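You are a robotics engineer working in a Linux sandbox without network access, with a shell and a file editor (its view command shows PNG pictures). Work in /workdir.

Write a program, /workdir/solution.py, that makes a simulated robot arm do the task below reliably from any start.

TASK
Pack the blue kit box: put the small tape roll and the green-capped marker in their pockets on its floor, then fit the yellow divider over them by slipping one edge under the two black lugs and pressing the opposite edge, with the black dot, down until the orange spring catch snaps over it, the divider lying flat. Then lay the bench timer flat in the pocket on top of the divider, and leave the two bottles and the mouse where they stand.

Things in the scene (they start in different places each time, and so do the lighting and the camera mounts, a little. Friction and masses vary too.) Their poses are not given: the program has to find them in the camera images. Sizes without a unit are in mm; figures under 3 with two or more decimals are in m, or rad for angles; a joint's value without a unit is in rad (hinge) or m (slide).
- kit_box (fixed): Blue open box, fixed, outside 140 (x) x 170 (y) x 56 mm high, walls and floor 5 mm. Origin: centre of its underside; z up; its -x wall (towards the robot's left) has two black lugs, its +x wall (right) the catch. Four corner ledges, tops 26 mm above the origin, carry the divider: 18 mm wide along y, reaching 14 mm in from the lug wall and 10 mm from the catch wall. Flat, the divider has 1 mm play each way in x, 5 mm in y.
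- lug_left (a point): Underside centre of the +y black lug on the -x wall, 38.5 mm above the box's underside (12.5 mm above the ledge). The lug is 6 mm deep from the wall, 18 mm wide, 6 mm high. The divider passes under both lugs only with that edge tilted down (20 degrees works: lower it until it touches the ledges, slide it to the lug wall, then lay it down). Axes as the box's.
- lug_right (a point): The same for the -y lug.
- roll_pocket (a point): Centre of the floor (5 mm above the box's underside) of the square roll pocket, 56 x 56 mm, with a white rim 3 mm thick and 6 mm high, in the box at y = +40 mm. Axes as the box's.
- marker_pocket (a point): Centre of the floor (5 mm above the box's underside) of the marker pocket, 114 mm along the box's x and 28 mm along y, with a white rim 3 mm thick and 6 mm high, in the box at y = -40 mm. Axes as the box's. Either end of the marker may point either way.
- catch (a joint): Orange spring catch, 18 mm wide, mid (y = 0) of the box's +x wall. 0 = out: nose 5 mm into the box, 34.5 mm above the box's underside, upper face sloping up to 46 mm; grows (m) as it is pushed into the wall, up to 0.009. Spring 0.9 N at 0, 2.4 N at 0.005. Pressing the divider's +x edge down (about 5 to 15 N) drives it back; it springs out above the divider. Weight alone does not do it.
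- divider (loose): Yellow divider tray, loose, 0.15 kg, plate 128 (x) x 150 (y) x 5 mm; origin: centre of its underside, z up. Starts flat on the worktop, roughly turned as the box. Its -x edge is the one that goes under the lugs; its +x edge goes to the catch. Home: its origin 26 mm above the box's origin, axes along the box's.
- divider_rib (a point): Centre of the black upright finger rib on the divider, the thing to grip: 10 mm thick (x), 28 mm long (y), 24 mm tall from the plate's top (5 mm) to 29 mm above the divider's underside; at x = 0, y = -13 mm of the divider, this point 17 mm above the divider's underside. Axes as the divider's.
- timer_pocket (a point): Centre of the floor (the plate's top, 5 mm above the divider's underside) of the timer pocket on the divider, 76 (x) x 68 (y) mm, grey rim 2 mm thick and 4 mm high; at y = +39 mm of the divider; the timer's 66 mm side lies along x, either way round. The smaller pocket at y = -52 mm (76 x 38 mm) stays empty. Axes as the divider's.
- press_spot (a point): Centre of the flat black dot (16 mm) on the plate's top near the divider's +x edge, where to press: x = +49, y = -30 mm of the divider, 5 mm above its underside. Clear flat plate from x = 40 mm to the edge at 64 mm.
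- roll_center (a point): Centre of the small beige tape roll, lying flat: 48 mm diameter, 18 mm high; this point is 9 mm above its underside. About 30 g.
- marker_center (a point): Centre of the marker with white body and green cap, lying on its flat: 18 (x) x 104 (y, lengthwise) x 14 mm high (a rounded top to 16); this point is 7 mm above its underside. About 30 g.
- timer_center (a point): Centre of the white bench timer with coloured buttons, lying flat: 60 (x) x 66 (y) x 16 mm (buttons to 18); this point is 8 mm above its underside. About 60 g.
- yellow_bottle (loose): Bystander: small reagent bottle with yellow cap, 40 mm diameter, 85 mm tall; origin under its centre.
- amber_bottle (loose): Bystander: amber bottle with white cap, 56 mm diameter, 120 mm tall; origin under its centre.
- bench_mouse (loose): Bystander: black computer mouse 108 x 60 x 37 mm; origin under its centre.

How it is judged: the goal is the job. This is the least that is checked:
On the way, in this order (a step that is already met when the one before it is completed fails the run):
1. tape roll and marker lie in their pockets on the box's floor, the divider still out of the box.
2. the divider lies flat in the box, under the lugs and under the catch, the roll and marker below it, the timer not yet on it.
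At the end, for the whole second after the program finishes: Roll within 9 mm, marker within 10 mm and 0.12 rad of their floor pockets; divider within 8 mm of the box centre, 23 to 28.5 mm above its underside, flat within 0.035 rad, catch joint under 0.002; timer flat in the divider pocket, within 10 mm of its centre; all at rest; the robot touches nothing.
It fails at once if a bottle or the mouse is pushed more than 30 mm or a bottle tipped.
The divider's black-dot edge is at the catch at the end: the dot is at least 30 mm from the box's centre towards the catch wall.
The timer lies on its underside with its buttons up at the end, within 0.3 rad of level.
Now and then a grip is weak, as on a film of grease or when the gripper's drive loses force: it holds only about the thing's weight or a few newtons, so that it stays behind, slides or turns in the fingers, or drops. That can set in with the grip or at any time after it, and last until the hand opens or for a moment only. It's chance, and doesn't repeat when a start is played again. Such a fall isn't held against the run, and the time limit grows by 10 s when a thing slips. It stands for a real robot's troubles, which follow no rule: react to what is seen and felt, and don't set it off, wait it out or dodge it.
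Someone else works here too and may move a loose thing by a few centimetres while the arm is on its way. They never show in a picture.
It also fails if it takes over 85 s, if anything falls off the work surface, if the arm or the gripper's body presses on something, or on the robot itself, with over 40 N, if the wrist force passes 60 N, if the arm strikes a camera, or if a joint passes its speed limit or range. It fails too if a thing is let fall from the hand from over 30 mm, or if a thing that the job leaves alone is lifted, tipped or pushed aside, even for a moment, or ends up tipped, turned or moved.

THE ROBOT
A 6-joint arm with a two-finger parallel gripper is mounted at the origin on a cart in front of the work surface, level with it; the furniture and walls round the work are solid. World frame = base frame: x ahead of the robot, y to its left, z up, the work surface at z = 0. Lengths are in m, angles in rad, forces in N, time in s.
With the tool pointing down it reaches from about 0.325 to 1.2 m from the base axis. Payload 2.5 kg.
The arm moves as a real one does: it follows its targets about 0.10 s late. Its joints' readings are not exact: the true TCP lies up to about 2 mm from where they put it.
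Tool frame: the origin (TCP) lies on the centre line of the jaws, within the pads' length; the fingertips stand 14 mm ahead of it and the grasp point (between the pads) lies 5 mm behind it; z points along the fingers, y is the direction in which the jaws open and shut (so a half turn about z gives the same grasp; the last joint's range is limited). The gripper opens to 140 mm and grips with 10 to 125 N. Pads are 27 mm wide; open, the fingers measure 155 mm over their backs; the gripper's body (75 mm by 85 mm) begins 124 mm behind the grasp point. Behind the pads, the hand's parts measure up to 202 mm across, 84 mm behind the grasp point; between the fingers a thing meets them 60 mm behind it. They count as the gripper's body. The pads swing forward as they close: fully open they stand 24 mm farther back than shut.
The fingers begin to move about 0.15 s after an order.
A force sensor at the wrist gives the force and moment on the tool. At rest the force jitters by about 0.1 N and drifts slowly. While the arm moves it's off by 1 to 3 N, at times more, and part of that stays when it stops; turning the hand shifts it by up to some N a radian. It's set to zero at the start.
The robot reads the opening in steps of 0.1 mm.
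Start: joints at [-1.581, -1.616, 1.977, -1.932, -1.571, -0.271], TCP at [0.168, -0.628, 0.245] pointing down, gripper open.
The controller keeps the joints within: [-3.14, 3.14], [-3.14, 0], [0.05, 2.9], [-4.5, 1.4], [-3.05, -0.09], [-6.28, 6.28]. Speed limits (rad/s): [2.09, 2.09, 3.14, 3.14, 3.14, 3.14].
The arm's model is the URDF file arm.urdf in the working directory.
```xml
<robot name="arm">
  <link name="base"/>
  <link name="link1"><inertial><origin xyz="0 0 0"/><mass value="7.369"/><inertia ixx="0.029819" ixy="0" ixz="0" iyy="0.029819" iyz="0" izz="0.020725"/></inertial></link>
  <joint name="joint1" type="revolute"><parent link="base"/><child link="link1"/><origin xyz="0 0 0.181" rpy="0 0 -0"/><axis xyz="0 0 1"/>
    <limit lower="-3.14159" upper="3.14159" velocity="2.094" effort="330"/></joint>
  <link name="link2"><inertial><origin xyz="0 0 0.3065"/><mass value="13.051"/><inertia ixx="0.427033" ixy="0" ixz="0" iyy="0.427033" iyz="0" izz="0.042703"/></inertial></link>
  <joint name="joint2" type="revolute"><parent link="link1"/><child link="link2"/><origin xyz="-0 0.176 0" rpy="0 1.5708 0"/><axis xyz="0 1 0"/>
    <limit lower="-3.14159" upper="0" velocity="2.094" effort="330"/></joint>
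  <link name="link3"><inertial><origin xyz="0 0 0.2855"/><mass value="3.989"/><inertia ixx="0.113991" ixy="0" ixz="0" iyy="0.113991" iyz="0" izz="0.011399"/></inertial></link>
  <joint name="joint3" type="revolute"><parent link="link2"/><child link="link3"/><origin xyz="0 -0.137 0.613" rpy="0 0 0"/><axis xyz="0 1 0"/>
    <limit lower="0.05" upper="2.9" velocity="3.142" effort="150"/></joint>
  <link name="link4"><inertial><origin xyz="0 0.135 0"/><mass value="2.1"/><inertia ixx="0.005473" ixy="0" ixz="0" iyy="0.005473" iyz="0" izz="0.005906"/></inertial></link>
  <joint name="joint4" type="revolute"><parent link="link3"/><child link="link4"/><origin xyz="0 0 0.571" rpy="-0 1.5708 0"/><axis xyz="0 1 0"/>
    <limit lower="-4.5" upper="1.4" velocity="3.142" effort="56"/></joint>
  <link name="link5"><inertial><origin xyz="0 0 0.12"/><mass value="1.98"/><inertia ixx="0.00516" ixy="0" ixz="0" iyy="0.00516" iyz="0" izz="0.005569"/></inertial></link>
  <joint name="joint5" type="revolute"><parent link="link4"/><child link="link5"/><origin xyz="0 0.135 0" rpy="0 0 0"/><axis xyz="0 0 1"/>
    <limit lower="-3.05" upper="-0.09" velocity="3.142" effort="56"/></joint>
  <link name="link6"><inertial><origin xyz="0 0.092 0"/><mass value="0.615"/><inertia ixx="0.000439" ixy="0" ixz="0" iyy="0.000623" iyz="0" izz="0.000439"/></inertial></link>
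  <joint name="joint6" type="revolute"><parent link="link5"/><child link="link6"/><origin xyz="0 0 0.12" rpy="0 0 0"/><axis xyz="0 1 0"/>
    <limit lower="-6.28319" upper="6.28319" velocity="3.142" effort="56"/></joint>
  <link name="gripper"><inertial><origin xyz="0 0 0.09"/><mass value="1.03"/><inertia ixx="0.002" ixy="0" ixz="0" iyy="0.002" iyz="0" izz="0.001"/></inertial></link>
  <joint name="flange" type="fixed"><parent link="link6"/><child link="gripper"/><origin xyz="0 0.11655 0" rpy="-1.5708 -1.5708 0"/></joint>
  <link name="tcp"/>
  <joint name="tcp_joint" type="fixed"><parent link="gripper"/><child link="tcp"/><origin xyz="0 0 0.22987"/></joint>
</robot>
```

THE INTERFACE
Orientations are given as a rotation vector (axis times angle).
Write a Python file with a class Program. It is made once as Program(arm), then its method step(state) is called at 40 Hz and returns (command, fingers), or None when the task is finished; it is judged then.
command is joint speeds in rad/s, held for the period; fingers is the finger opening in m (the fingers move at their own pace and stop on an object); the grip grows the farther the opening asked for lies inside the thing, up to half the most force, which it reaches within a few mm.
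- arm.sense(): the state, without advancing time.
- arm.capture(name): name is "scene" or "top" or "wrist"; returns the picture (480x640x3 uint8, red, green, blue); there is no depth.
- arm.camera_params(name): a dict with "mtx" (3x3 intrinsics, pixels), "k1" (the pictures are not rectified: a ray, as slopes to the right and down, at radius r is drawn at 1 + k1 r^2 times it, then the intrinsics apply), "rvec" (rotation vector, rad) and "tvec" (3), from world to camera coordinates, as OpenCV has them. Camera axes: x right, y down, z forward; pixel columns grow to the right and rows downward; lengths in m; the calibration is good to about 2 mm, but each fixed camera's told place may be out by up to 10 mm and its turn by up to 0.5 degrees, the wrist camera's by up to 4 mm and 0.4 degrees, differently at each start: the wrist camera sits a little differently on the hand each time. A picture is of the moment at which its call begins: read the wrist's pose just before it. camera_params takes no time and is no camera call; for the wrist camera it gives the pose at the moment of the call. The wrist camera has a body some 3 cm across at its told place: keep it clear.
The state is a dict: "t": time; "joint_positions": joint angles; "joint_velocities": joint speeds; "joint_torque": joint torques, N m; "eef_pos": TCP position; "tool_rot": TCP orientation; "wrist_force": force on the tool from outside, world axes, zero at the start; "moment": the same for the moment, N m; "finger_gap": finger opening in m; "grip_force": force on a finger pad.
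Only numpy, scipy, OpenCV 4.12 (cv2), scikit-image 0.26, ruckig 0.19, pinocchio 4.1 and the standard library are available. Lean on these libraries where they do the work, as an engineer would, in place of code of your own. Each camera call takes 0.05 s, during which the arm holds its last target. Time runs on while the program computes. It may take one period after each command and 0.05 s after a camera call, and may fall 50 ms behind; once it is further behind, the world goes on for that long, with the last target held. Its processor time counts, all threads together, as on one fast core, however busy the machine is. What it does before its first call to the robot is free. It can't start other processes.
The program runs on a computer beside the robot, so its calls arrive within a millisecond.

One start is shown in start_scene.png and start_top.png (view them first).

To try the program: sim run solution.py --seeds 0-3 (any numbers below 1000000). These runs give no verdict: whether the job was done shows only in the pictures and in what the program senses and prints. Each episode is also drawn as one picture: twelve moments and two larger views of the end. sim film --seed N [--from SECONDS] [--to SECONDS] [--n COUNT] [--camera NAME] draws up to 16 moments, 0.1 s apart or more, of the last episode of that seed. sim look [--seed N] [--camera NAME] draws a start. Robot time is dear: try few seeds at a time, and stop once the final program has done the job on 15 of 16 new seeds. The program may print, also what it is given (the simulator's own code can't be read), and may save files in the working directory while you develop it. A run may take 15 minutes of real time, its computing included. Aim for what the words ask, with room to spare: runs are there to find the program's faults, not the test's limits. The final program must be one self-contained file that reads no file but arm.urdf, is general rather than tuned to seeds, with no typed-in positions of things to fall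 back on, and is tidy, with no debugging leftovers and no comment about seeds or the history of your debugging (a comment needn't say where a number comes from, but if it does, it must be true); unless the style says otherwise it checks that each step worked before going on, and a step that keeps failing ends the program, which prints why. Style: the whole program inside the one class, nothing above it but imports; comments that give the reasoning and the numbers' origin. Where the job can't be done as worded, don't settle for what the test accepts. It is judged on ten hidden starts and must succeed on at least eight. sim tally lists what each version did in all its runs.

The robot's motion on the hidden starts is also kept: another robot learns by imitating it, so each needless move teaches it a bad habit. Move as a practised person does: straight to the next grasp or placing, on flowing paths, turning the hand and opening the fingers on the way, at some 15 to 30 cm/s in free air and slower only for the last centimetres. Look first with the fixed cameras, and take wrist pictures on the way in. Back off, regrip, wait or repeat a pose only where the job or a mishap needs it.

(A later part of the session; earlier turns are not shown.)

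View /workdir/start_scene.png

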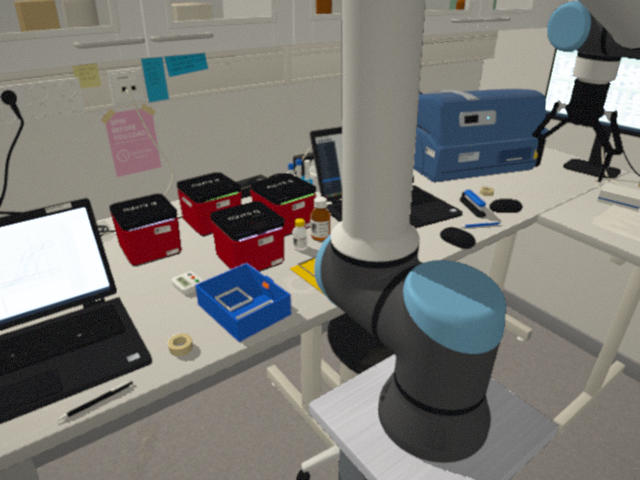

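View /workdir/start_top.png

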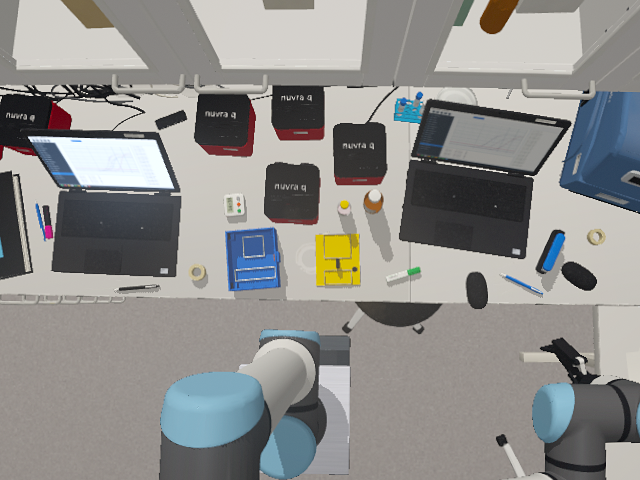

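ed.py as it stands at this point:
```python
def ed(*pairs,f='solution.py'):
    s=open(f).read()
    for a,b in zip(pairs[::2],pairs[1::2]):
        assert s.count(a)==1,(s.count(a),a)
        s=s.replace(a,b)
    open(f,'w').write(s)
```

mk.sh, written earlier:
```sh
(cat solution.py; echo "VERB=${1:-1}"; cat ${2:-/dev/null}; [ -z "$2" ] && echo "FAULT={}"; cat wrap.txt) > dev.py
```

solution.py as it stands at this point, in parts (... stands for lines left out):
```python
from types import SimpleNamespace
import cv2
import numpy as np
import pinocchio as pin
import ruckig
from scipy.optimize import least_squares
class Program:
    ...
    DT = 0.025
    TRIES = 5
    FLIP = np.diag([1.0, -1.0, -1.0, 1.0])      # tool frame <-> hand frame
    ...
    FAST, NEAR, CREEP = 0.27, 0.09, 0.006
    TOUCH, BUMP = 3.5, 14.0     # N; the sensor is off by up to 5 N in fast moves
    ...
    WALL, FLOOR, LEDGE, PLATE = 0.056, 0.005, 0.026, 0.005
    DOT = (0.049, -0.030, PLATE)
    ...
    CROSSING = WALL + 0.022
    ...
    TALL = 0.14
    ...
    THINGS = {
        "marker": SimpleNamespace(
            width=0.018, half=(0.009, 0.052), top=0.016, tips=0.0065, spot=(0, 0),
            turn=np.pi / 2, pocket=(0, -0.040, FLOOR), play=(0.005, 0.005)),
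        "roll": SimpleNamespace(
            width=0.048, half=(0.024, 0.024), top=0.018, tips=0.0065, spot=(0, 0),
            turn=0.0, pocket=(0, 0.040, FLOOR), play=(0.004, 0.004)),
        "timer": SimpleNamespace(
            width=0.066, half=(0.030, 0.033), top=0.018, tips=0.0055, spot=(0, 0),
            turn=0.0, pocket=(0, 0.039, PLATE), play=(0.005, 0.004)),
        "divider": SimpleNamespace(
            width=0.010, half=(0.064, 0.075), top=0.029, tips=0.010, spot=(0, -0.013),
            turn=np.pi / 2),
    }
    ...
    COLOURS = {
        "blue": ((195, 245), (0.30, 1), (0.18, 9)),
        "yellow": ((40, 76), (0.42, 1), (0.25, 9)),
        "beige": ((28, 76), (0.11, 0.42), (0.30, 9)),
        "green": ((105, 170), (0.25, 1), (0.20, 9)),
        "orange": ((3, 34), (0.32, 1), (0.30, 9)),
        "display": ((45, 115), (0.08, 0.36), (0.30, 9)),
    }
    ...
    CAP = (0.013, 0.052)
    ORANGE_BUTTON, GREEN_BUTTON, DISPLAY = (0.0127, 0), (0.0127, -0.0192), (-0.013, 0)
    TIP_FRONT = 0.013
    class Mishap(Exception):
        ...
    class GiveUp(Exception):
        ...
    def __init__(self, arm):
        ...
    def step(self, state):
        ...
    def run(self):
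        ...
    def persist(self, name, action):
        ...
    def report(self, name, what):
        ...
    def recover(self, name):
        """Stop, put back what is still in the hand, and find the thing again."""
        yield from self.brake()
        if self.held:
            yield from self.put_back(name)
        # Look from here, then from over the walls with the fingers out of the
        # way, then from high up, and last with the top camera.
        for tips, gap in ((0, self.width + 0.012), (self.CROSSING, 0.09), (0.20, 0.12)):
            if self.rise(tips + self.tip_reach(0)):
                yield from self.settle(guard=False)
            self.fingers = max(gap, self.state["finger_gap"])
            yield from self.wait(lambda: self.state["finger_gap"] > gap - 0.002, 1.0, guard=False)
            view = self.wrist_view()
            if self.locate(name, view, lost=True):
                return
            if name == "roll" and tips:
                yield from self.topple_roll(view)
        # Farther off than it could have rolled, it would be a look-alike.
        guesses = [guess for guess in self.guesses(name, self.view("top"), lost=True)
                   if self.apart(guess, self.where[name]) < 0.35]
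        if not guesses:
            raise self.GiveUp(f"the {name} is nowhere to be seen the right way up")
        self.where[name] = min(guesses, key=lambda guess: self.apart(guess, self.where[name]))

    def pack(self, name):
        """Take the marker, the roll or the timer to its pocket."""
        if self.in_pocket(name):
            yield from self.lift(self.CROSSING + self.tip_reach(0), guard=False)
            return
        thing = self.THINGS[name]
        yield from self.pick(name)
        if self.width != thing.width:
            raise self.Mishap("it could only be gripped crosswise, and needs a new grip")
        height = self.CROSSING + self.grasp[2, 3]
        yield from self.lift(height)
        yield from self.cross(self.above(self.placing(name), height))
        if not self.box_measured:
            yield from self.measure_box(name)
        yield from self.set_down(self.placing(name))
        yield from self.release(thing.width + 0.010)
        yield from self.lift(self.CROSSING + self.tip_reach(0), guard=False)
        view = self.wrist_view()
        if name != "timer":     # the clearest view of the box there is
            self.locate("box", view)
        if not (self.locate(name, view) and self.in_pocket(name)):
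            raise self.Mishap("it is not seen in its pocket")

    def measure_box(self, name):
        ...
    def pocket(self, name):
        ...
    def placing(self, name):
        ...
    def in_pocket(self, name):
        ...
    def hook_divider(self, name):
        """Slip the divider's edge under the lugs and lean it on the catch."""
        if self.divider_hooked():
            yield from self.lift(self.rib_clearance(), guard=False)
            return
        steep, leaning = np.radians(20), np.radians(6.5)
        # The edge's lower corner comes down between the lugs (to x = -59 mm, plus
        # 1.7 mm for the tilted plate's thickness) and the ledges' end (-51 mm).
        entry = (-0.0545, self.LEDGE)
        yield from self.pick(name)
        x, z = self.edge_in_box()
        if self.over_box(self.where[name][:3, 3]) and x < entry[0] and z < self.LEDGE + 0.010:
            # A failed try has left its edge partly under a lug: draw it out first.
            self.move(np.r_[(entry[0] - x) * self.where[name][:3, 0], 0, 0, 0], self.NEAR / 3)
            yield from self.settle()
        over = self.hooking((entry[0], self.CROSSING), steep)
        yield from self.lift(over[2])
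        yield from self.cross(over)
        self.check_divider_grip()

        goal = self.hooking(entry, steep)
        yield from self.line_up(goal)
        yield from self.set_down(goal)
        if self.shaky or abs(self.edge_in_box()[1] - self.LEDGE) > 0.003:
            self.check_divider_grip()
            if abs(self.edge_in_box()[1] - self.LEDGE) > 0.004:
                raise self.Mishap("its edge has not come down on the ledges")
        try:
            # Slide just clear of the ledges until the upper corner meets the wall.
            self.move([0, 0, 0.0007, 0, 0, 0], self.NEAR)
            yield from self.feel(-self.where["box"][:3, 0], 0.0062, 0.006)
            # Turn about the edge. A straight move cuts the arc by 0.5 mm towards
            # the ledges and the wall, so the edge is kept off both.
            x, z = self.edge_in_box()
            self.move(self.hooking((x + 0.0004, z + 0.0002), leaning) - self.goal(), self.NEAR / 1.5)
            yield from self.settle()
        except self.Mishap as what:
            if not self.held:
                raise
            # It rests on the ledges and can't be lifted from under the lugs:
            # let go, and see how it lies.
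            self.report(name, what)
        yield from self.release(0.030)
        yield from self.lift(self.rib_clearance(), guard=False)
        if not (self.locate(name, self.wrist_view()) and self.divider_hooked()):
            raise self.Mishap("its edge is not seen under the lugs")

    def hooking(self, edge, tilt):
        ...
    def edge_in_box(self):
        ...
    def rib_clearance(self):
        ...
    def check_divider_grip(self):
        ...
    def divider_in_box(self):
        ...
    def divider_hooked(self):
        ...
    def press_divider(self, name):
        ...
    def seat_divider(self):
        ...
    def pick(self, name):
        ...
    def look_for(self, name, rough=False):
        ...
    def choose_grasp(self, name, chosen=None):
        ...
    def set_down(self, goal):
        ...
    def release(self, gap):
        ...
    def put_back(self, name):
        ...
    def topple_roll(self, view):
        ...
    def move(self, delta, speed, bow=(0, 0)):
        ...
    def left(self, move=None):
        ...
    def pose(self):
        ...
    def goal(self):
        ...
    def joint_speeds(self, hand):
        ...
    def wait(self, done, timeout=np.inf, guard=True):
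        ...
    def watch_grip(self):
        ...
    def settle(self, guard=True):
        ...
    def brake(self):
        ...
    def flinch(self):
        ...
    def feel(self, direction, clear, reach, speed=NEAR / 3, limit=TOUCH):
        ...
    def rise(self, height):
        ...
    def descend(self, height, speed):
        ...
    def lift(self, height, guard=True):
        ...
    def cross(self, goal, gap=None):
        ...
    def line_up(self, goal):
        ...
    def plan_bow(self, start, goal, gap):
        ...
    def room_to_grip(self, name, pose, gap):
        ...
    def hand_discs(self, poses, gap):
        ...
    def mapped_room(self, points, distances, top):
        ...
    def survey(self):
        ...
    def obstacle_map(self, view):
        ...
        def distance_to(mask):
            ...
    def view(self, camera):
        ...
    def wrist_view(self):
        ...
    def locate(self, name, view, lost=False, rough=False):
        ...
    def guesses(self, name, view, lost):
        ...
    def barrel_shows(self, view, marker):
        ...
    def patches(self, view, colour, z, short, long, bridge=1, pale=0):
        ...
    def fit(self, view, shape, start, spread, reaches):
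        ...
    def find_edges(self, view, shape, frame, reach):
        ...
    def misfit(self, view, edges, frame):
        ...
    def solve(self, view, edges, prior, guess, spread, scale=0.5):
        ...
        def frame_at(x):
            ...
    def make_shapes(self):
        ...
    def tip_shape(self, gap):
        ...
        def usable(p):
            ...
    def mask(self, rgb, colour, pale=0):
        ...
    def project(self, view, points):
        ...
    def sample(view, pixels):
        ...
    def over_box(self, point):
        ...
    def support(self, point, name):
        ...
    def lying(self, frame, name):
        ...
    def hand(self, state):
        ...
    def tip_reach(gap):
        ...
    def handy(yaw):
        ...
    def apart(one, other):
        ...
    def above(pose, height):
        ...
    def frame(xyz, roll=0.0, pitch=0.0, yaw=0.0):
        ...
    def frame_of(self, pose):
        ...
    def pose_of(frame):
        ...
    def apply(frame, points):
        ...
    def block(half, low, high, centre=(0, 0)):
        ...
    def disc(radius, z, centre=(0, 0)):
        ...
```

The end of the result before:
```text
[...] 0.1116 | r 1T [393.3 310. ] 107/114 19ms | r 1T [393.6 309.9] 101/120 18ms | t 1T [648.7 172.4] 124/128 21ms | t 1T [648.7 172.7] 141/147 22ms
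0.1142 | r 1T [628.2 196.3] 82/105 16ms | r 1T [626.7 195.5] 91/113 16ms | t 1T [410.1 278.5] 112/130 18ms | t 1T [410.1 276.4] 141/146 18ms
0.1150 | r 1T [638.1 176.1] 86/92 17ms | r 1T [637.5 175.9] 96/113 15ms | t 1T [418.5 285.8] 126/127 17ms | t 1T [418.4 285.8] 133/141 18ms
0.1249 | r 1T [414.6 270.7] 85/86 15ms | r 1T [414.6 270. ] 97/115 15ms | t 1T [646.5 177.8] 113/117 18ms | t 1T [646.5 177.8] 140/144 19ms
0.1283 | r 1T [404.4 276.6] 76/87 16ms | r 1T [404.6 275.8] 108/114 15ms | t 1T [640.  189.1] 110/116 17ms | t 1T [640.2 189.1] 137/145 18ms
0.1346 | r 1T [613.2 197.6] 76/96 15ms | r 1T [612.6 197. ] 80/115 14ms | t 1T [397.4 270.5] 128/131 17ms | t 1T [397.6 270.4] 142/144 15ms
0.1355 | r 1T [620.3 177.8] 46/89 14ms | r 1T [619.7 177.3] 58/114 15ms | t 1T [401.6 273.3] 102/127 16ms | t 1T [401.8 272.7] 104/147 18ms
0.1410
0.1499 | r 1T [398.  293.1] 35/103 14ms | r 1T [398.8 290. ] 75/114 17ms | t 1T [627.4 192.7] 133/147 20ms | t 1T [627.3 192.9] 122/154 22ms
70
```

```bash
cd /workdir; sh mk.sh 0; sim run dev.py --seeds 141,169,100 | grep -v -e drawn -e printed| cut -c1-170; sed -n '/def wait/,$p' solution.py
```

```text
seed 141: ran (34.03 s)
  peaks (forces smoothed over 0.04 s; joint_speed as a share of its limit): {'wrist_N': 20.48, 'joint_speed': 0.51}; upsets: ['roll was moved 33 mm at 7.9 s']
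    log 0.1410
       [6.45] feel True F [-0.7  0.7  4.6] obj [-0.0, -40.0, 5.2, -0.0, -0.0, -90.0] 
       [7.00] bow [-0.03052743  0.01908077]
       [10.70] bow [-0.08143513  0.03831867]
       [13.90] feel True F [-3.7  1.5 10.2] obj [0.0, 40.0, 5.1, -0.0, 0.0, 139.1] 
       [18.70] inhand [0.0, 0.0, 0.0, 0.0, -0.0, 0.0]
       [20.12] feel True F [-1.1 -0.4  4.2] obj [5.7, 0.0, 47.9, 0.0, -20.0, -0.0] [-54.4  26.2]
       [20.95] feel True F [-0.7 -4.2  0.8] obj [-3.1, -0.1, 48.8, -0.0, -20.0, -0.0] [-63.   26.9]
       [24.70] feel True F [-4.1  3.8 19.9] obj 45.1 
       [31.77] feel True F [-0.7  0.7  4.5] obj [-0.9, 39.4, 31.5, 0.0, 0.0, 90.4] 
seed 169: ran (31.97 s)
  peaks (forces smoothed over 0.04 s; joint_speed as a share of its limit): {'wrist_N': 21.15, 'joint_speed': 0.59}; upsets: ['roll was moved 21 mm at 5.4 s']
    log 0.1116
       [7.28] feel True F [-3.   0.7 10.5] obj [0.0, -39.9, 5.1, 0.0, 0.0, -90.0] 
       [13.05] feel True F [-2.3  0.3  7.8] obj [-0.0, 40.0, 5.3, -0.0, -0.0, 126.0] 
       [17.85] inhand [-0.0, 0.0, 0.0, 0.0, -0.0, 0.0]
       [19.25] feel True F [-0.9 -0.3  3.9] obj [5.7, 0.0, 48.0, 0.0, -20.0, -0.0] [-54.5  26.3]
       [20.07] feel True F [ 0.6 -3.9  1.1] obj [-3.1, -0.0, 48.9, -0.0, -20.0, -0.0] [-63.  27.]
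       [23.98] feel True F [-5.5  0.  20.5] obj 45.1 
       [27.32] bow [-0.00491945  0.0173147 ]
       [29.68] feel True F [-0.7  0.5  3.9] obj [-0.5, 39.7, 31.4, 0.0, 0.0, 90.3] 
seed 100: ran (32.1 s)
  peaks (forces smoothed over 0.04 s; joint_speed as a share of its limit): {'wrist_N': 21.58, 'joint_speed': 0.61}
    log 0.1499
       [7.45] feel True F [-3.6  0.7 11.4] obj [-0.0, -39.9, 5.2, -0.0, 0.0, -90.0] 
       [13.15] feel True F [-1.8  0.1  6.8] obj [0.0, 40.0, 5.2, -0.0, -0.0, 163.4] 
       [17.98] inhand [0.0, 0.0, 0.0, 0.0, -0.0, 0.0]
       [19.38] feel True F [-0.7 -0.3  3.6] obj [5.7, 0.0, 48.0, 0.0, -20.0, -0.0] [-54.5  26.3]
       [20.18] feel True F [-0.4 -3.6  1. ] obj [-2.9, -0.1, 48.9, -0.0, -20.0, 0.0] [-62.9  27. ]
       [24.02] feel True F [-6.9  0.1 20.5] obj 45.1 
       [29.80] feel True F [-0.5 -0.2  3.7] obj [-0.3, 39.7, 31.4, -0.0, 0.0, 90.1] 
3 run
    def wait(self, done, timeout=np.inf, guard=True):
        """Let time pass until done(), watching for a drop or a knock."""
        end = self.state["t"] + timeout
        while not done():
            if self.state["t"] >= end:
                return False
            self.watch_grip()
            if guard and np.linalg.norm(self.force) > self.BUMP:
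                self.flinch()
                raise self.Mishap("the hand met something unexpected")
            # Follow the sensor's drift; a contact builds up far faster.
            self.calm_force += 0.1 * self.force
            yield
        return True

    def watch_grip(self):
        if not self.held:
            return
        self.shaky |= self.state["grip_force"] < 0.85 * self.firm
        if self.state["finger_gap"] < self.fingers + 0.0003 and self.state["grip_force"] < 1:
            name, self.held = self.held, None
            self.where[name] = self.lying(self.hand(self.state) @ np.linalg.inv(self.grasp), name)
            raise self.Mishap("it has slipped out of the fingers")

    def settle(self, guard=True):
        yield from self.wait(lambda: not self.moves, guard=guard)
        yield from self.wait(lambda: False, 0.1, guard)

    def brake(self):
        while self.moves and self.pace > 0:
            self.pace = max(self.pace - self.DT / 0.25, 0)
            yield
        self.rest, self.moves, self.pace = self.pose(), [], 1.0
        yield from self.settle(guard=False)

    def flinch(self):
        """Drop all moves and pull the target back to where the lagging arm is."""
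        self.rest, self.moves = self.pose_of(self.hand(self.state)), []
        self.rest[:3] += 0.0002 * self.force / np.linalg.norm(self.force)

    def feel(self, direction, clear, reach, speed=NEAR / 3, limit=TOUCH):
        """Cover the distance expected to be clear, then creep on by up to reach.
        Stops wherever it is resisted, and tells whether it was."""
        way = np.r_[direction, 0, 0, 0]
        self.move(way * max(clear, 0), speed)
        creep_at = self.state["t"] + max(self.left() - 0.1, 0)
        while self.moves or reach:
            self.watch_grip()
            if reach and self.state["t"] >= creep_at:
                self.move(way * reach, self.CREEP)
                reach = 0
            # Braking upsets the force reading until the arm is down to the creep.
            settling = self.state["t"] < creep_at + 0.25
            if -self.force @ way[:3] > limit + 3 * settling:
                self.flinch()
                return True
            if np.linalg.norm(self.force) > limit + self.BUMP:
                self.flinch()
                raise self.Mishap("it is jammed")
            self.calm_force += 0.15 * settling * self.force
            yield
        return False

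    def rise(self, height):
        if height > self.goal()[2] + 0.001:
            return self.move([0, 0, height - self.goal()[2], 0, 0, 0], self.FAST)

    def descend(self, height, speed):
        if height < self.goal()[2]:
            self.move([0, 0, height - self.goal()[2], 0, 0, 0], speed)

    def lift(self, height, guard=True):
        """Start upwards; return halfway, when a crossing can safely blend in."""
        move = self.rise(height)
        if move:
            yield from self.wait(lambda: move.time > move.profile.duration / 2, guard=guard)

    def cross(self, goal, gap=None):
        """Cross to goal, round anything tall or else over it. Returns 0.3 s
        early, with the place in view of the wrist camera."""
        start = self.goal()
        bow = self.plan_bow(start, goal, max(self.fingers, gap or 0))
        if bow is None:
            height = max(goal[2], start[2]) + self.TALL - self.WALL
            yield from self.lift(height)
            yield from self.wait(lambda: self.left() < 0.2)
            start, goal, bow = self.goal(), self.above(goal, height), (0, 0)
        move = self.move(goal - start, self.FAST, bow)
        if gap is not None:
            yield from self.wait(lambda: move.time > 0.2)       # out of the box by now
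            self.fingers = gap
        yield from self.wait(lambda: self.left(move) < 0.3)

    def line_up(self, goal):
        """Correct all but the height; a large correction gets a head start."""
        delta = self.above(goal, self.goal()[2]) - self.goal()
        move = self.move(delta, self.FAST)
        yield from self.wait(lambda: self.left(move) < 0.35)
        return move.length

    def plan_bow(self, start, goal, gap):
        """The least sideways bow that keeps hand and load clear, or None."""
        way = (goal - start)[:2]
        side = np.array([-way[1], way[0]]) / max(np.linalg.norm(way), 1e-6)
        done = np.linspace(0, 1, 21)[:, None]
        for size in sorted(np.arange(-7, 8) * 0.018, key=abs):
            path = start + done * (goal - start)
            path[:, :2] += 4 * done * (1 - done) * size * side
            points, radii = self.hand_discs(path, gap)
            room = np.min(self.mapped_room(points, self.map.tall, self.TALL) - radii, axis=1)
            # The ends are as they are; the way between may not be tighter.
            wanted = min(0.016, max(min(room[0], room[-1]) - 0.002, 0.004))
            if room[1:-1].min() >= wanted and np.hypot(*path[:, :2].T).min() > 0.35:
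                return size * side
        return None

    def room_to_grip(self, name, pose, gap):
        """Least horizontal room between the open hand and anything but this thing."""
        (points,), radii = self.hand_discs([pose], gap)
        x, y = np.abs(self.apply(np.linalg.inv(self.where["box"]), points)[:, :2]).T
        # Both fingers must be on the thing's own side of the walls.
        if self.over_box(pose[:3]):
            blocks = [(np.minimum(0.065 - x, 0.080 - y), self.WALL),
                      (np.maximum(0.051 - x, 0.062 - y), self.LEDGE)]
        else:
            blocks = [(np.maximum(x - 0.070, y - 0.085), self.WALL)]
        for other, thing in self.THINGS.items():
            if other != name:
                half = (0.005, 0.014) if other == "divider" else thing.half     # its rib
                local = self.apply(np.linalg.inv(self.where[other]), points)[:, :2] - thing.spot
                blocks.append((np.max(np.abs(local) - half, axis=1), self.where[other][2, 3] + thing.top))
        rooms = [np.where(points[:, 2] < top, distance, 1) for distance, top in blocks]
        rooms += [self.mapped_room(points, self.map.tall, self.TALL), self.mapped_room(points, self.map.low, 0.035)]
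        return np.min(rooms - radii)

    def hand_discs(self, poses, gap):
        """The hand and its load at each pose, as the lowest points and the radii
        of discs: the pads' corners, the knuckles, the outer links, the load's rim."""
        tips = -self.tip_reach(gap)
        discs = [(x, side * y, tips + z, radius) for side in (-1, 1) for x, y, z, radius in (
            (-0.010, gap / 2 + 0.0035, 0, 0.004), (0.010, gap / 2 + 0.0035, 0, 0.004),
            (0, gap / 2 + 0.010, 0.046, 0.016), (0, max(gap / 2 + 0.020, 0.045), 0.070, 0.020))]
        if self.held:
            half = self.THINGS[self.held].half
            rim = [(i * half[0], j * half[1], 0) for i in np.linspace(-1, 1, 5) for j in (-1, 0, 1)]
            discs += [(*point, 0) for point in self.apply(np.linalg.inv(self.grasp), rim)]
        discs = np.array(discs)
        return np.array([self.apply(self.frame_of(pose), discs[:, :3]) for pose in poses]), discs[:, 3]

    def mapped_room(self, points, distances, top):
        """Distance to the mapped obstacles, for the points that are below their top."""
        # The map is as the top camera saw it; the box ties it to the wrist's view.
        mapped = points[..., :2] - self.where["box"][:2, 3] + self.map.box
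        cells = np.clip((mapped - self.map.corner) / self.map.cell, 0, np.array(distances.shape) - 1).astype(int)
        return np.where(points[..., 2] < top, distances[cells[..., 0], cells[..., 1]], 1)

    # -------------------------------------------------------------- perception

    def survey(self):
        """Find everything in the top picture, and map what stands in the way."""
        view = self.view("top")
        for name in ("box", "divider", "marker", "roll", "timer"):
            guesses = self.guesses(name, view, lost=True)
            if not guesses:
                raise self.GiveUp(f"the {name} is not seen from the top camera")
            # Look-alikes lie farther along the bench than the kit's own things.
            hub = self.where.get("box", np.eye(4))
            self.where[name] = min(guesses, key=lambda guess: self.apart(guess, hub))
        self.bench = dict(self.where)       # places to put things back
        self.map = self.obstacle_map(view)
        self.wrist_view()       # the wide-open fingers give the camera's distance best

    def obstacle_map(self, view):
        """Grids of the distance to the nearest tall and the nearest low obstacle."""
        cell, corner = 0.003, self.where["box"][:2, 3] - (0.35, 0.85)
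        grid = corner + cell * np.moveaxis(np.mgrid[:250, :570], 0, -1)
        seen = self.sample(view, self.project(view, np.dstack([grid, np.zeros(grid.shape[:2])])))
        # Leave out the kit's own things, each by a circle round it.
        apart = np.linalg.norm(grid[:, :, None] - [frame[:2, 3] for frame in self.where.values()], axis=-1)
        foreign = np.all(apart > (0.105, 0.105, 0.055, 0.035, 0.045), axis=-1)
        # A difference of channels, unlike saturation, survives glare on the lens.
        red = foreign & (seen[..., 0] - seen[..., 1:].max(axis=-1) > 0.07) & (seen[..., 0] < 0.8)
        dark = foreign & (seen.max(axis=-1) < 0.47) & ~self.mask(seen, "blue")
        # Tall: the devices (red, with black lids some 0.15 m square), the amber bottle
        # and the one with the yellow cap. The laptops and the mouse are dark and low.
        _, labels, stats, _ = cv2.connectedComponentsWithStats(np.uint8(red | dark))
        sides = stats[:, 2:4] * cell
        lid_sized = np.all((sides > 0.12) & (sides < 0.22), axis=1)
        reddened = np.bincount(labels[red], minlength=len(stats)) > 25

        def distance_to(mask):
            return cell * cv2.distanceTransform(np.uint8(~mask), cv2.DIST_L2, 5)

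        tall = lid_sized[labels] | reddened[labels] & (distance_to(red) < 0.17)
        tall |= distance_to(foreign & self.mask(seen, "yellow")) < 0.018
        return SimpleNamespace(cell=cell, corner=corner, box=self.where["box"][:2, 3],
                               tall=distance_to(tall), low=distance_to(dark))

    def view(self, camera):
        """A picture with the worktop made white, and the camera it was taken with."""
        state, told = self.arm.sense(), self.arm.camera_params(camera)
        picture = self.arm.capture(camera)
        pixels = picture[::8, ::8].reshape(-1, 3).astype(np.float32)
        pale = pixels[np.ptp(pixels, axis=1) < 0.2 * pixels.max(axis=1)]
        level = pale.sum(axis=1)
        white = np.median(pale[level > 0.8 * np.percentile(level, 95)], axis=0)
        from_world = self.frame(np.ravel(told["tvec"]))
        from_world[:3, :3] = cv2.Rodrigues(np.array(told["rvec"], float))[0]
        return SimpleNamespace(
            image=cv2.transform(picture.astype(np.float32), np.diag(1 / white)),
            from_world=from_world, matrix=np.array(told["mtx"], float),
            lens=np.array([told["k1"], 0, 0, 0]), hand=self.hand(state), gap=state["finger_gap"])

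    def wrist_view(self):
        """A wrist picture. The told mount is up to 4 mm out, so the open
        fingertips in the picture are used to put it right."""
        view = self.view("wrist")
        view.from_world = view.from_world @ view.hand       # from the hand, for now
        if not self.held and view.gap > 0.036 and abs(view.gap - self.fingers) < 0.001:
            mount = self.mount
            for reach in (3,) if len(self.tip_edges) > 1 else (12, 4):
                edges, _ = self.find_edges(view, self.tip_shape(view.gap), mount, reach)
                mount = self.solve(view, np.vstack(self.tip_edges + [edges]), np.eye(4), mount,
                                   (0.003, 0.003, 0.003, 0.0005, 0.0005, 0.003))
            self.mount = mount
            self.tip_edges.append(edges)
        view.from_world = view.from_world @ self.mount @ np.linalg.inv(view.hand)
        return view

    def locate(self, name, view, lost=False, rough=False):
        """Update where a thing is from a wrist picture; False if it is not seen.
        lost: it may lie any way round. rough: a blurred patch of its colour will do."""
< truncated lines 267-294 >
... tilt to be trusted.
        self.where[name] = seen if name == "divider" and seen[2, 3] > 0.007 else self.lying(seen, name)
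        return True

    def guesses(self, name, view, lost):
        """Rough frames for a thing, from patches of its colour and size."""
        if name in ("box", "divider"):
            # Both lie with their +x side towards the robot's right.
            colour, z = ("blue", self.WALL) if name == "box" else ("yellow", self.PLATE)
            found = []
            for centre, angle in self.patches(view, colour, z, (0.10, 0.17), (0.12, 0.20), 7):
                yaw = (angle + np.pi / 4) % (np.pi / 2) - 3 * np.pi / 4
                found.append(self.frame((*centre, 0), yaw=yaw))
            return [self.lying(frame, name) for frame in found]
        z = self.support(self.where[name][:3, 3], name) if name in self.where else 0
        if name == "roll":
            found = []
            for pale in (0, 0.18, 0.25):        # a shadow under warm light is pale beige too
                for centre, _ in self.patches(view, "beige", z + 0.014, (0.028, 0.060), (0.040, 0.064), pale=pale):
                    ring = self.sample(view, self.project(view, self.disc(0.019, z + 0.018, centre)[None]))
                    if np.mean(self.mask(ring, "beige", pale) | self.mask(ring, "black")) > 0.7:
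                        found.append(self.frame((*centre, 0)))
                if any(self.apart(frame, self.where.get("roll", self.where["box"])) < 0.5 for frame in found):
                    break
        elif name == "timer":
            found, small = [], (0.004, 0.018)
            greens = self.patches(view, "green", z + 0.018, small, small)
            for orange, _ in self.patches(view, "orange", z + 0.018, small, small):
                for green, _ in greens:
                    dx, dy = orange - green
                    if abs(np.hypot(dx, dy) + self.GREEN_BUTTON[1]) < 0.005:
                        found.append(self.frame((*orange, 0), yaw=np.arctan2(-dx, dy))
                                     @ self.frame((-self.ORANGE_BUTTON[0], 0, 0)))
        else:
            found = []
            for centre, angle in self.patches(view, "green", z + 0.010, (0.010, 0.028), (0.028, 0.052)):
                ends = [self.frame((*centre, 0), yaw=angle + end + turn) @ self.frame((0, -np.mean(self.CAP), 0))
                        for end in (-np.pi / 2, np.pi / 2) for turn in np.linspace(-0.2, 0.2, 9)]
                if not lost:
                    ends = [end for end in ends[4::9] if end[:3, 1] @ self.where[name][:3, 1] > 0]
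                found += sorted(ends, key=lambda end: self.barrel_shows(view, self.lying(end, name)))[-1:]
        return [self.lying(frame, name) for frame in found]

    def barrel_shows(self, view, marker):
        """How well both faint sides of the marker's white barrel show there."""
        along, across = np.mgrid[-0.048:0.008:0.004, -0.013:0.0131:0.002]
        points = self.apply(marker, np.dstack([across, along, np.full_like(along, 0.008)]))
        steps = np.abs(np.diff(self.sample(view, self.project(view, points)), axis=1)).sum(axis=-1)
        return np.minimum(np.minimum(steps[:, :5].max(axis=1), steps[:, -5:].max(axis=1)), 0.12).mean()

    def patches(self, view, colour, z, short, long, bridge=1, pale=0):
        """(centre, direction of the long side) of patches at height z."""
        mask = np.uint8(self.mask(view.image, colour, pale))
        to_world, found = np.linalg.inv(view.from_world), []
        pixel = (to_world[2, 3] - z) / view.matrix[0, 0]
        if short[0] > 12 * pixel:    # big enough to survive the removal of colour fringes
            mask = cv2.morphologyEx(mask, cv2.MORPH_OPEN, np.ones((3, 3)))
        mask = cv2.morphologyEx(mask, cv2.MORPH_CLOSE, np.ones((bridge, bridge)))
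        for contour in cv2.findContours(mask, cv2.RETR_LIST, cv2.CHAIN_APPROX_SIMPLE)[0]:
            # Holes run the other way round and have a positive area.
            if cv2.contourArea(contour, True) > 0 or max(cv2.boundingRect(contour)[2:]) * pixel < long[0] / 2:
                continue
            slopes = cv2.undistortPoints(np.float64(contour), view.matrix, view.lens)[:, 0]
            rays = np.c_[slopes, np.ones(len(slopes))] @ to_world[:3, :3].T
            points = to_world[:2, 3] + rays[:, :2] * (z - to_world[2, 3]) / rays[:, 2:]
            centre, size, angle = cv2.minAreaRect(np.float32(1000 * points))
            centre, size = np.array(centre) / 1000, np.array(size) / 1000 + pixel
            within_reach = 0.325 < np.linalg.norm(centre) < 1.2
            if within_reach and short[0] <= min(size) <= short[1] and long[0] <= max(size) <= long[1]:
                found.append((centre, np.radians(angle + 90 * (size[1] > size[0]))))
        return found

    def fit(self, view, shape, start, spread, reaches):
        """Fit a shape's outlines to the colour edges, searching ever closer.
        spread is how far each of the frame's coordinates may be from start.
        Returns the frame (None if it doesn't fit) and how many edges match closely."""
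        frame = start
        for reach in reaches:
            edges, visible = self.find_edges(view, shape, frame, reach)
            if len(edges) < 15:
                return None, 0
            frame = self.solve(view, edges, start, frame, spread, max(reach / 6, 0.5))
        # A thing lying a little askew on a rim is still within 3 pixels.
        misfit = np.abs(self.misfit(view, edges, frame))
        return frame if np.sum(misfit < 3) >= max(15, 0.6 * visible) else None, np.sum(misfit < 1)

    def find_edges(self, view, shape, frame, reach):
        """Rows of (shape point, edge pixel, outward normal), and how many outline
        points were in sight at all. Each part's outline is its convex hull."""
        rows, visible = [], 0
        offsets = np.arange(-reach - 3, reach + 3.1, 0.5)
        for colour, corners, usable in shape:
            pixels = self.project(view, self.apply(frame, corners))
            hull = cv2.convexHull(np.float32(pixels), returnPoints=False)[:, 0]
            hull = np.r_[hull, hull[0]]
            sides = np.diff(pixels[hull], axis=0)
            run = np.r_[0, np.cumsum(np.linalg.norm(sides, axis=1))]
            marks = np.arange(1, run[-1], np.clip(run[-1] / 150, 2, 8))
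            points = np.stack([np.interp(marks, run, column) for column in corners[hull].T], axis=1)
            normals = (sides[:, ::-1] * (1, -1) / np.diff(run)[:, None])[np.searchsorted(run, marks) - 1]
            if usable:
                points, normals = points[usable(points)], normals[usable(points)]
            centres = self.project(view, self.apply(frame, points))
            rays = self.sample(view, centres[:, None] + offsets[:, None] * normals[:, None])
            inside, black = self.mask(rays, colour), self.mask(rays, "black")
            if colour in ("beige", "display"):      # tell them from tinted shadows by contrast
                deepest = np.max(inside * cv2.cvtColor(rays, cv2.COLOR_RGB2HSV)[..., 1], axis=1, keepdims=True)
                inside = self.mask(rays, colour, 0.62 * deepest)
            # An edge has the colour just inside it and not just outside. Black
            # outside is a finger in front, as is all beyond the picture.
            ends = inside[:, 3:-7] & inside[:, 5:-5] & ~inside[:, 6:-4] & ~inside[:, 10:]
            rays = rays ** 2.2      # undo the gamma, with which blur shifts edges to the dark side
            if colour == "black":
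                ends &= rays[:, 10:].min(axis=-1) > 0.15
            else:
                ends &= ~black[:, 10:]
                rays = rays - rays.mean(axis=-1, keepdims=True)     # blind to grey shadows
            visible += np.sum(~black[:, np.isin(offsets, (-2, 3))].any(axis=1))
            hit = ends.any(axis=1)
            last = 5 + np.argmin(np.where(ends, np.abs(offsets[5:-5]), np.inf), axis=1)
            # The edge itself is the centre of the colour change round there.
            window = last[:, None] + np.arange(-4, 5)
            change = np.take_along_axis(np.sum(np.diff(rays, axis=1) ** 2, axis=-1), window, axis=1) + 1e-9
            offset = np.sum(change * (offsets[window] + 0.25), axis=1) / change.sum(axis=1)
            offset += 0.3           # measured: patches show this many pixels too small
            rows.append(np.c_[points, centres + offset[:, None] * normals, normals][hit])
        return np.vstack(rows), visible

    def misfit(self, view, edges, frame):
        error = self.project(view, self.apply(frame, edges[:, :3])) - edges[:, 3:5]
        return np.sum(error * edges[:, 5:], axis=1)

    def solve(self, view, edges, prior, guess, spread, scale=0.5):
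        """The frame near prior that best explains the edges; stray ones count little."""
        spread = np.array(spread)
        free = spread > 0

        def frame_at(x):
            pose = np.zeros(6)
            pose[free] = x * spread[free]
            return prior @ self.frame_of(pose)

        x = self.pose_of(np.linalg.inv(prior) @ guess)[free] / spread[free]
        weights = 1 / np.hypot(1, self.misfit(view, edges, guess) / (4 * scale))
        for _ in range(2):
            x = x + least_squares(
                lambda step: np.r_[weights * self.misfit(view, edges, frame_at(x + step)), x + step],
                np.zeros_like(x), method="lm", xtol=1e-3, ftol=1e-3).x
            weights = 1 / np.hypot(1, self.misfit(view, edges, frame_at(x)) / scale)
        return frame_at(x)

    def make_shapes(self):
        """Each thing's parts as (colour, corners, which outline points to use)."""
        cap = (0, np.mean(self.CAP))
        cap_half = np.ptp(self.CAP) / 2
        return {
            # The catch's housing sticks out of the middle of the +x wall.
            "box": [("blue", self.block((0.070, 0.085), 0, self.WALL),
                     lambda p: (p[:, 0] < 0) | (np.abs(p[:, 1]) > 0.02))],
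            # The pockets' grey rims hide the middle of the plate's ends.
            "divider": [("yellow", self.block((0.064, 0.075), 0, self.PLATE), lambda p: np.abs(p[:, 0]) > 0.043),
                        ("yellow", self.block((0.038, 0.034), self.PLATE, self.PLATE, (0, 0.039)), None)],
            "marker": [("green", np.vstack([self.block((0.0088, cap_half), 0.002, 0.011, cap),
                                            self.block((0.004, cap_half), 0.016, 0.016, cap)]), None)],
            "roll": [("beige", np.vstack([self.disc(0.024, 0), self.disc(0.024, 0.018)]), None)],
            "timer": [("display", self.block((0.0096, 0.023), 0.016, 0.016, self.DISPLAY), None),
                      ("orange", self.disc(0.0055, 0.0175, self.ORANGE_BUTTON), None),
                      ("green", self.disc(0.0055, 0.0175, self.GREEN_BUTTON), None)],
        }

    def tip_shape(self, gap):
        """The fingertips' end faces; their inner and front edges show cleanly."""
        z = -self.tip_reach(gap)

        def usable(p):
            out = np.abs(p[:, 1]) - gap / 2
            return (out < 1e-4) & (np.abs(p[:, 0]) < 0.008) | (p[:, 0] > 0) & (np.abs(out - 0.0032) < 0.0018)

        return [("black", self.block((self.TIP_FRONT, 0.0032), z, z, (0, side * (gap / 2 + 0.0032))), usable)
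                for side in (-1, 1)]

    def mask(self, rgb, colour, pale=0):
        """Which pixels have the colour, and a saturation of at least pale."""
        if colour == "black":       # glare on the lens lifts black to a dark grey
            return (rgb.max(axis=-1) < 0.35) & (np.ptp(rgb, axis=-1) < 0.08)
        hsv = cv2.cvtColor(rgb, cv2.COLOR_RGB2HSV)
        low, high = np.array(self.COLOURS[colour], float).T
        return (cv2.inRange(hsv, low, high) > 0) & (hsv[..., 1] >= pale)

    def project(self, view, points):
        local = self.apply(view.from_world, points)
        slopes = local[..., :2] / local[..., 2:]
        slopes = slopes * (1 + view.lens[0] * np.sum(slopes ** 2, axis=-1, keepdims=True))
        return slopes @ view.matrix[:2, :2].T + view.matrix[:2, 2]

    @staticmethod
    def sample(view, pixels):
        return cv2.remap(view.image, np.float32(pixels), None, cv2.INTER_LINEAR)

    # ---------------------------------------------------------------- geometry

    def over_box(self, point):
        return bool(np.all(np.abs(self.apply(np.linalg.inv(self.where["box"]), point)[:2]) < (0.07, 0.085)))

    def support(self, point, name):
        """Height of what a thing at this place would lie on."""
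        if name == "box":
            return 0.0
        if name == "divider":
            return self.LEDGE + 0.015 if self.over_box(point) else 0.0
        local = self.apply(np.linalg.inv(self.where["divider"]), point)
        if np.all(np.abs(local[:2]) < self.THINGS["divider"].half):
            return self.where["divider"][2, 3] + self.PLATE
        return self.FLOOR if self.over_box(point) else 0.0

    def lying(self, frame, name):
        x, y, _, _, _, yaw = self.pose_of(frame)
        return self.frame((x, y, self.support((x, y, 0), name)), yaw=yaw)

    def hand(self, state):
        tool = self.frame(state["eef_pos"])
        tool[:3, :3] = pin.exp3(np.array(state["tool_rot"], float))
        return tool @ self.FLIP

    @staticmethod
    def tip_reach(gap):
        """Fingertips' lead on the TCP: 14 mm shut and 24 mm less at 140 mm open,
        which is the arc of a 100 mm link that starts 0.049 rad inwards."""
        return 0.014 - 0.1 * (np.cos(0.049) - np.sqrt(1 - (gap / 0.2 - 0.049) ** 2))

    @staticmethod
    def handy(yaw):
        """Of the two headings that grip alike, the one from -135 to 45 degrees:
        the hand starts in that range and so never needs a half turn."""
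        return (yaw + 0.75 * np.pi) % np.pi - 0.75 * np.pi

    @staticmethod
    def apart(one, other):
        return np.linalg.norm((one - other)[:2, 3])

    @staticmethod
    def above(pose, height):
        return np.r_[pose[:2], height, pose[3:]]

    @staticmethod
    def frame(xyz, roll=0.0, pitch=0.0, yaw=0.0):
        frame = np.eye(4)
        frame[:3, :3], frame[:3, 3] = pin.rpy.rpyToMatrix(roll, pitch, yaw), xyz
        return frame

    def frame_of(self, pose):
        return self.frame(pose[:3], *pose[3:])

    @staticmethod
    def pose_of(frame):
        return np.r_[frame[:3, 3], pin.rpy.matrixToRpy(frame[:3, :3].copy())]

    @staticmethod
    def apply(frame, points):
        return np.asarray(points) @ frame[:3, :3].T + frame[:3, 3]

    @staticmethod
    def block(half, low, high, centre=(0, 0)):
        return np.array([(centre[0] + i * half[0], centre[1] + j * half[1], z)
                         for i in (-1, 1) for j in (-1, 1) for z in {low, high}])

    @staticmethod
    def disc(radius, z, centre=(0, 0)):
        angles = np.linspace(0, 2 * np.pi, 32, endpoint=False)
        return np.c_[centre[0] + radius * np.cos(angles), centre[1] + radius * np.sin(angles), np.full(32, z)]
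```

```bash
cd /workdir; python3 - <<'E'
from ed import ed
ed('''        if self.in_pocket(name):
            yield''','''        if self.box_measured and self.in_pocket(name):      # it may have fallen in
            yield''',
'''            view = self.wrist_view()
            if self.locate(name, view, lost=True):
''','''            view = self.wrist_view()
            if not self.box_measured and self.apart(view.hand, self.where["box"]) < 0.12:
                self.locate("box", view)        # the fingers may have to go in beside its walls
            if self.locate(name, view, lost=True):
''',
'''            self.move(np.r_[(entry''','''            self.move(np.r_[(entry''',
'''        if short[0] > 12 * pixel:    # big''','''        if short[0] > 12 * pixel:       # big''',
'''        return frame if np.sum(misfit < 3) >= max(15, 0.6 * visible) else None, np.sum(misfit < 1)
''','''        fits = np.sum(misfit < 3) >= max(15, 0.6 * visible)
        return (frame if fits else None), np.sum(misfit < 1)
''')
E
cat > f1.txt <<'E'
def D(n,at,dur=.1,o=.003): return dict(n=n,at=at,dur=dur,open=o)
FAULT={'0.1410':[D('marker',.8,.03,.0008),D('roll',1.0,.03,.0003),D('divider',.2,6,-.00012),D('timer',1.,.03,.0008)],
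'0.1116':[D('marker',2.1,.2),D('divider',.7,.06,.0006),D('timer',.3,6,-.0002)],
'0.1499':[D('marker',.3,.06,.0005),D('divider',3.0,3,.0001)],
'0.0953':[D('divider',1.9,4,-.00005),D('timer',1.6,.05,.0006)]}
E
sh mk.sh 0 f1.txt; sim run dev.py --seeds 141,169,100,104 | grep -v -e bow -e printed | cut -c1-170
```

```text
seed 141: ran (24.4 s)
  peaks (forces smoothed over 0.04 s; joint_speed as a share of its limit): {'wrist_N': 10.4, 'joint_speed': 0.31}; upsets: ['roll was moved 33 mm at 8.1 s']
    log 0.1410
       [4.15] INJECT {'n': 'marker', 'at': 0.8, 'dur': 0.03, 'open': 0.0008, 't0': 3.325, 'on': 4.15} [418.7, -294.9, 98.3, 0.0, -0.0, -100.2]
       [6.62] feel True F [-1.8  2.1 10.8] obj [0.0, -39.9, 7.0, 0.0, 0.0, -90.0] 
       [11.47] INJECT {'n': 'roll', 'at': 1.0, 'dur': 0.03, 'open': 0.0003, 't0': 10.475, 'on': 11.475} [566.8, 151.0, 96.9, -0.0, 0.0, -41.5]
       [13.93] feel True F [-1.8  0.3  7.1] obj [-0.0, 40.0, 10.2, 0.0, 0.0, 138.5] 
       [17.40] INJECT {'n': 'divider', 'at': 0.2, 'dur': 6, 'open': -0.00012, 't0': 17.175, 'on': 17.4} [446.5, 135.5, 27.2, 0.0, 0.0, -2.7]
       [18.70] inhand [0.0, 0.0, 0.0, 0.0, -0.0, 0.0]
       [20.35] feel True F [-0.6 -1.1  3.7] obj [5.7, 0.1, 46.6, 0.0, -20.0, -0.0] [-54.3  24.9]
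       [21.12] feel True F [-1.2 -3.7  2.1] obj [-2.6, 0.2, 47.7, 0.0, -20.0, -0.0] [-62.5  25.8]
    Stopped at 23.1 s: the fingers do not open
seed 169: ran (39.69 s, 0.12 s of it while the program computed)
  peaks (forces smoothed over 0.04 s; joint_speed as a share of its limit): {'wrist_N': 18.4, 'joint_speed': 0.59}; upsets: ['roll was moved 21 mm at 5.4 s']
    log 0.1116
       [5.33] INJECT {'n': 'marker', 'at': 2.1, 'dur': 0.2, 'open': 0.003, 't0': 3.225, 'on': 5.325} [409.8, 28.3, 98.5, 0.0, -0.0, -83.9]
    5.8 s, marker: it has slipped out of the fingers
       [11.15] feel True F [-4.9  0.5 12. ] obj [0.0, -40.0, 2.9, 0.0, 0.0, -90.0] 
       [16.93] feel True F [-2.  -0.3  7.8] obj [0.0, 40.0, 5.3, -0.0, -0.0, 139.0] 
       [20.90] INJECT {'n': 'divider', 'at': 0.7, 'dur': 0.06, 'open': 0.0006, 't0': 20.175, 'on': 20.9} [439.5, -118.8, 112.7, -0.8, -0.0, 2.8]
    21.2 s, divider: it has slipped out of the fingers
       [25.02] inhand [0.0, 0.0, 0.0, 0.0, -0.0, 0.0]
       [26.44] feel True F [-0.9 -0.8  4.2] obj [5.7, 0.1, 47.9, 0.0, -20.0, -0.0] [-54.4  26.2]
       [27.27] feel True F [ 0.6 -4.1  1.2] obj [-3.1, 0.0, 48.8, 0.0, -20.0, -0.0] [-63.   26.9]
       [31.12] feel True F [-5.   0.1 18.1] obj 45.2 
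       [34.42] INJECT {'n': 'timer', 'at': 0.3, 'dur': 6, 'open': -0.0002, 't0': 34.0917, 'on': 34.4167} [648.2, 172.6, 28.0, -0.1, 0.0, -78.6]
       [37.39] feel True F [-2.   0.5  7.1] obj [-0.5, 39.7, 30.8, 0.0, -0.0, 90.2] 
    Stopped at 38.4 s: the fingers do not open
seed 100: ran (23.17 s)
  peaks (forces smoothed over 0.04 s; joint_speed as a share of its limit): {'wrist_N': 24.44, 'joint_speed': 0.61}
    log 0.1499
       [3.67] INJECT {'n': 'marker', 'at': 0.3, 'dur': 0.06, 'open': 0.0005, 't0': 3.35, 'on': 3.675} [411.6, -325.6, 33.1, -0.0, 0.1, -67.2]
       [7.90] feel True F [-3.7  0.  11.6] obj [-0.0, -39.9, 5.2, -0.0, 0.0, -90.0] 
       [13.60] feel True F [-1.7  0.3  6.3] obj [0.0, 40.0, 5.2, -0.0, -0.0, 166.7] 
       [18.43] inhand [-0.1, -5.2, -8.5, -10.3, 0.0, -0.2]
    18.4 s, divider: it has slipped in the fingers
       [19.93] INJECT {'n': 'divider', 'at': 3.0, 'dur': 3, 'open': 0.0001, 't0': 16.925, 'on': 19.925} [449.6, -34.7, 128.4, -6.6, -6.7, 1.6]
       [20.88] feel True F [-5.1  3.1 18.1] obj [233.3, 27.7, 13.3, -0.0, 0.0, 11.9] [170.7  13.6]
    Stopped at 21.9 s: the fingers do not open
seed 104: ran (40.86 s, 0.26 s of it while the program computed)
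  peaks (forces smoothed over 0.04 s; joint_speed as a share of its limit): {'wrist_N': 24.66, 'joint_speed': 0.63}
    log 0.0953
       [7.45] feel True F [-2.6  0.6 10. ] obj [0.0, -39.9, 5.1, 0.0, 0.0, -90.0] 
       [13.62] feel True F [-0.5  0.3  6.1] obj [0.0, 40.2, 5.1, -0.0, -0.0, 160.7] 
    17.3 s, divider: it has slipped out of the fingers
       [19.58] INJECT {'n': 'divider', 'at': 1.9, 'dur': 4, 'open': -5e-05, 't0': 16.85, 'on': 19.5833} [441.3, -108.3, 24.2, -0.0, -0.0, -1.3]
       [21.06] inhand [0.0, 0.0, 0.0, 0.0, -0.0, 0.0]
    21.1 s, divider: it is not seen where the fingers should hold it
       [23.76] feel True F [-4.2  3.6 25.3] obj [232.8, 13.5, 7.3, 0.0, -0.0, 3.9] [168.9   7.5]
       [27.26] inhand [-0.0, 0.0, 0.0, 0.0, -0.0, 0.0]
       [28.66] feel True F [-1.2 -0.5  4.1] obj [5.7, 0.0, 48.0, 0.0, -20.0, -0.0] [-54.5  26.3]
       [29.53] feel True F [-0.3 -4.6  1.4] obj [-3.3, -0.1, 48.9, 0.0, -20.0, -0.0] [-63.3  27. ]
       [33.36] feel True F [-5.4 -0.9 18.4] obj 45.1 
       [37.93] INJECT {'n': 'timer', 'at': 1.6, 'dur': 0.05, 'open': 0.0006, 't0': 36.3333, 'on': 37.9333} [510.1, 126.9, 93.5, -0.0, 0.0, -11.5]
    38.2 s, timer: it has slipped out of the fingers
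seed 100 drawn, picture: /workdir/pics/film_58_100.png
seed 104 drawn, picture: /workdir/pics/film_58_104.png
seed 141 drawn, picture: /workdir/pics/film_58_141.png
seed 169 drawn, picture: /workdir/pics/film_58_169.png
4 run
```

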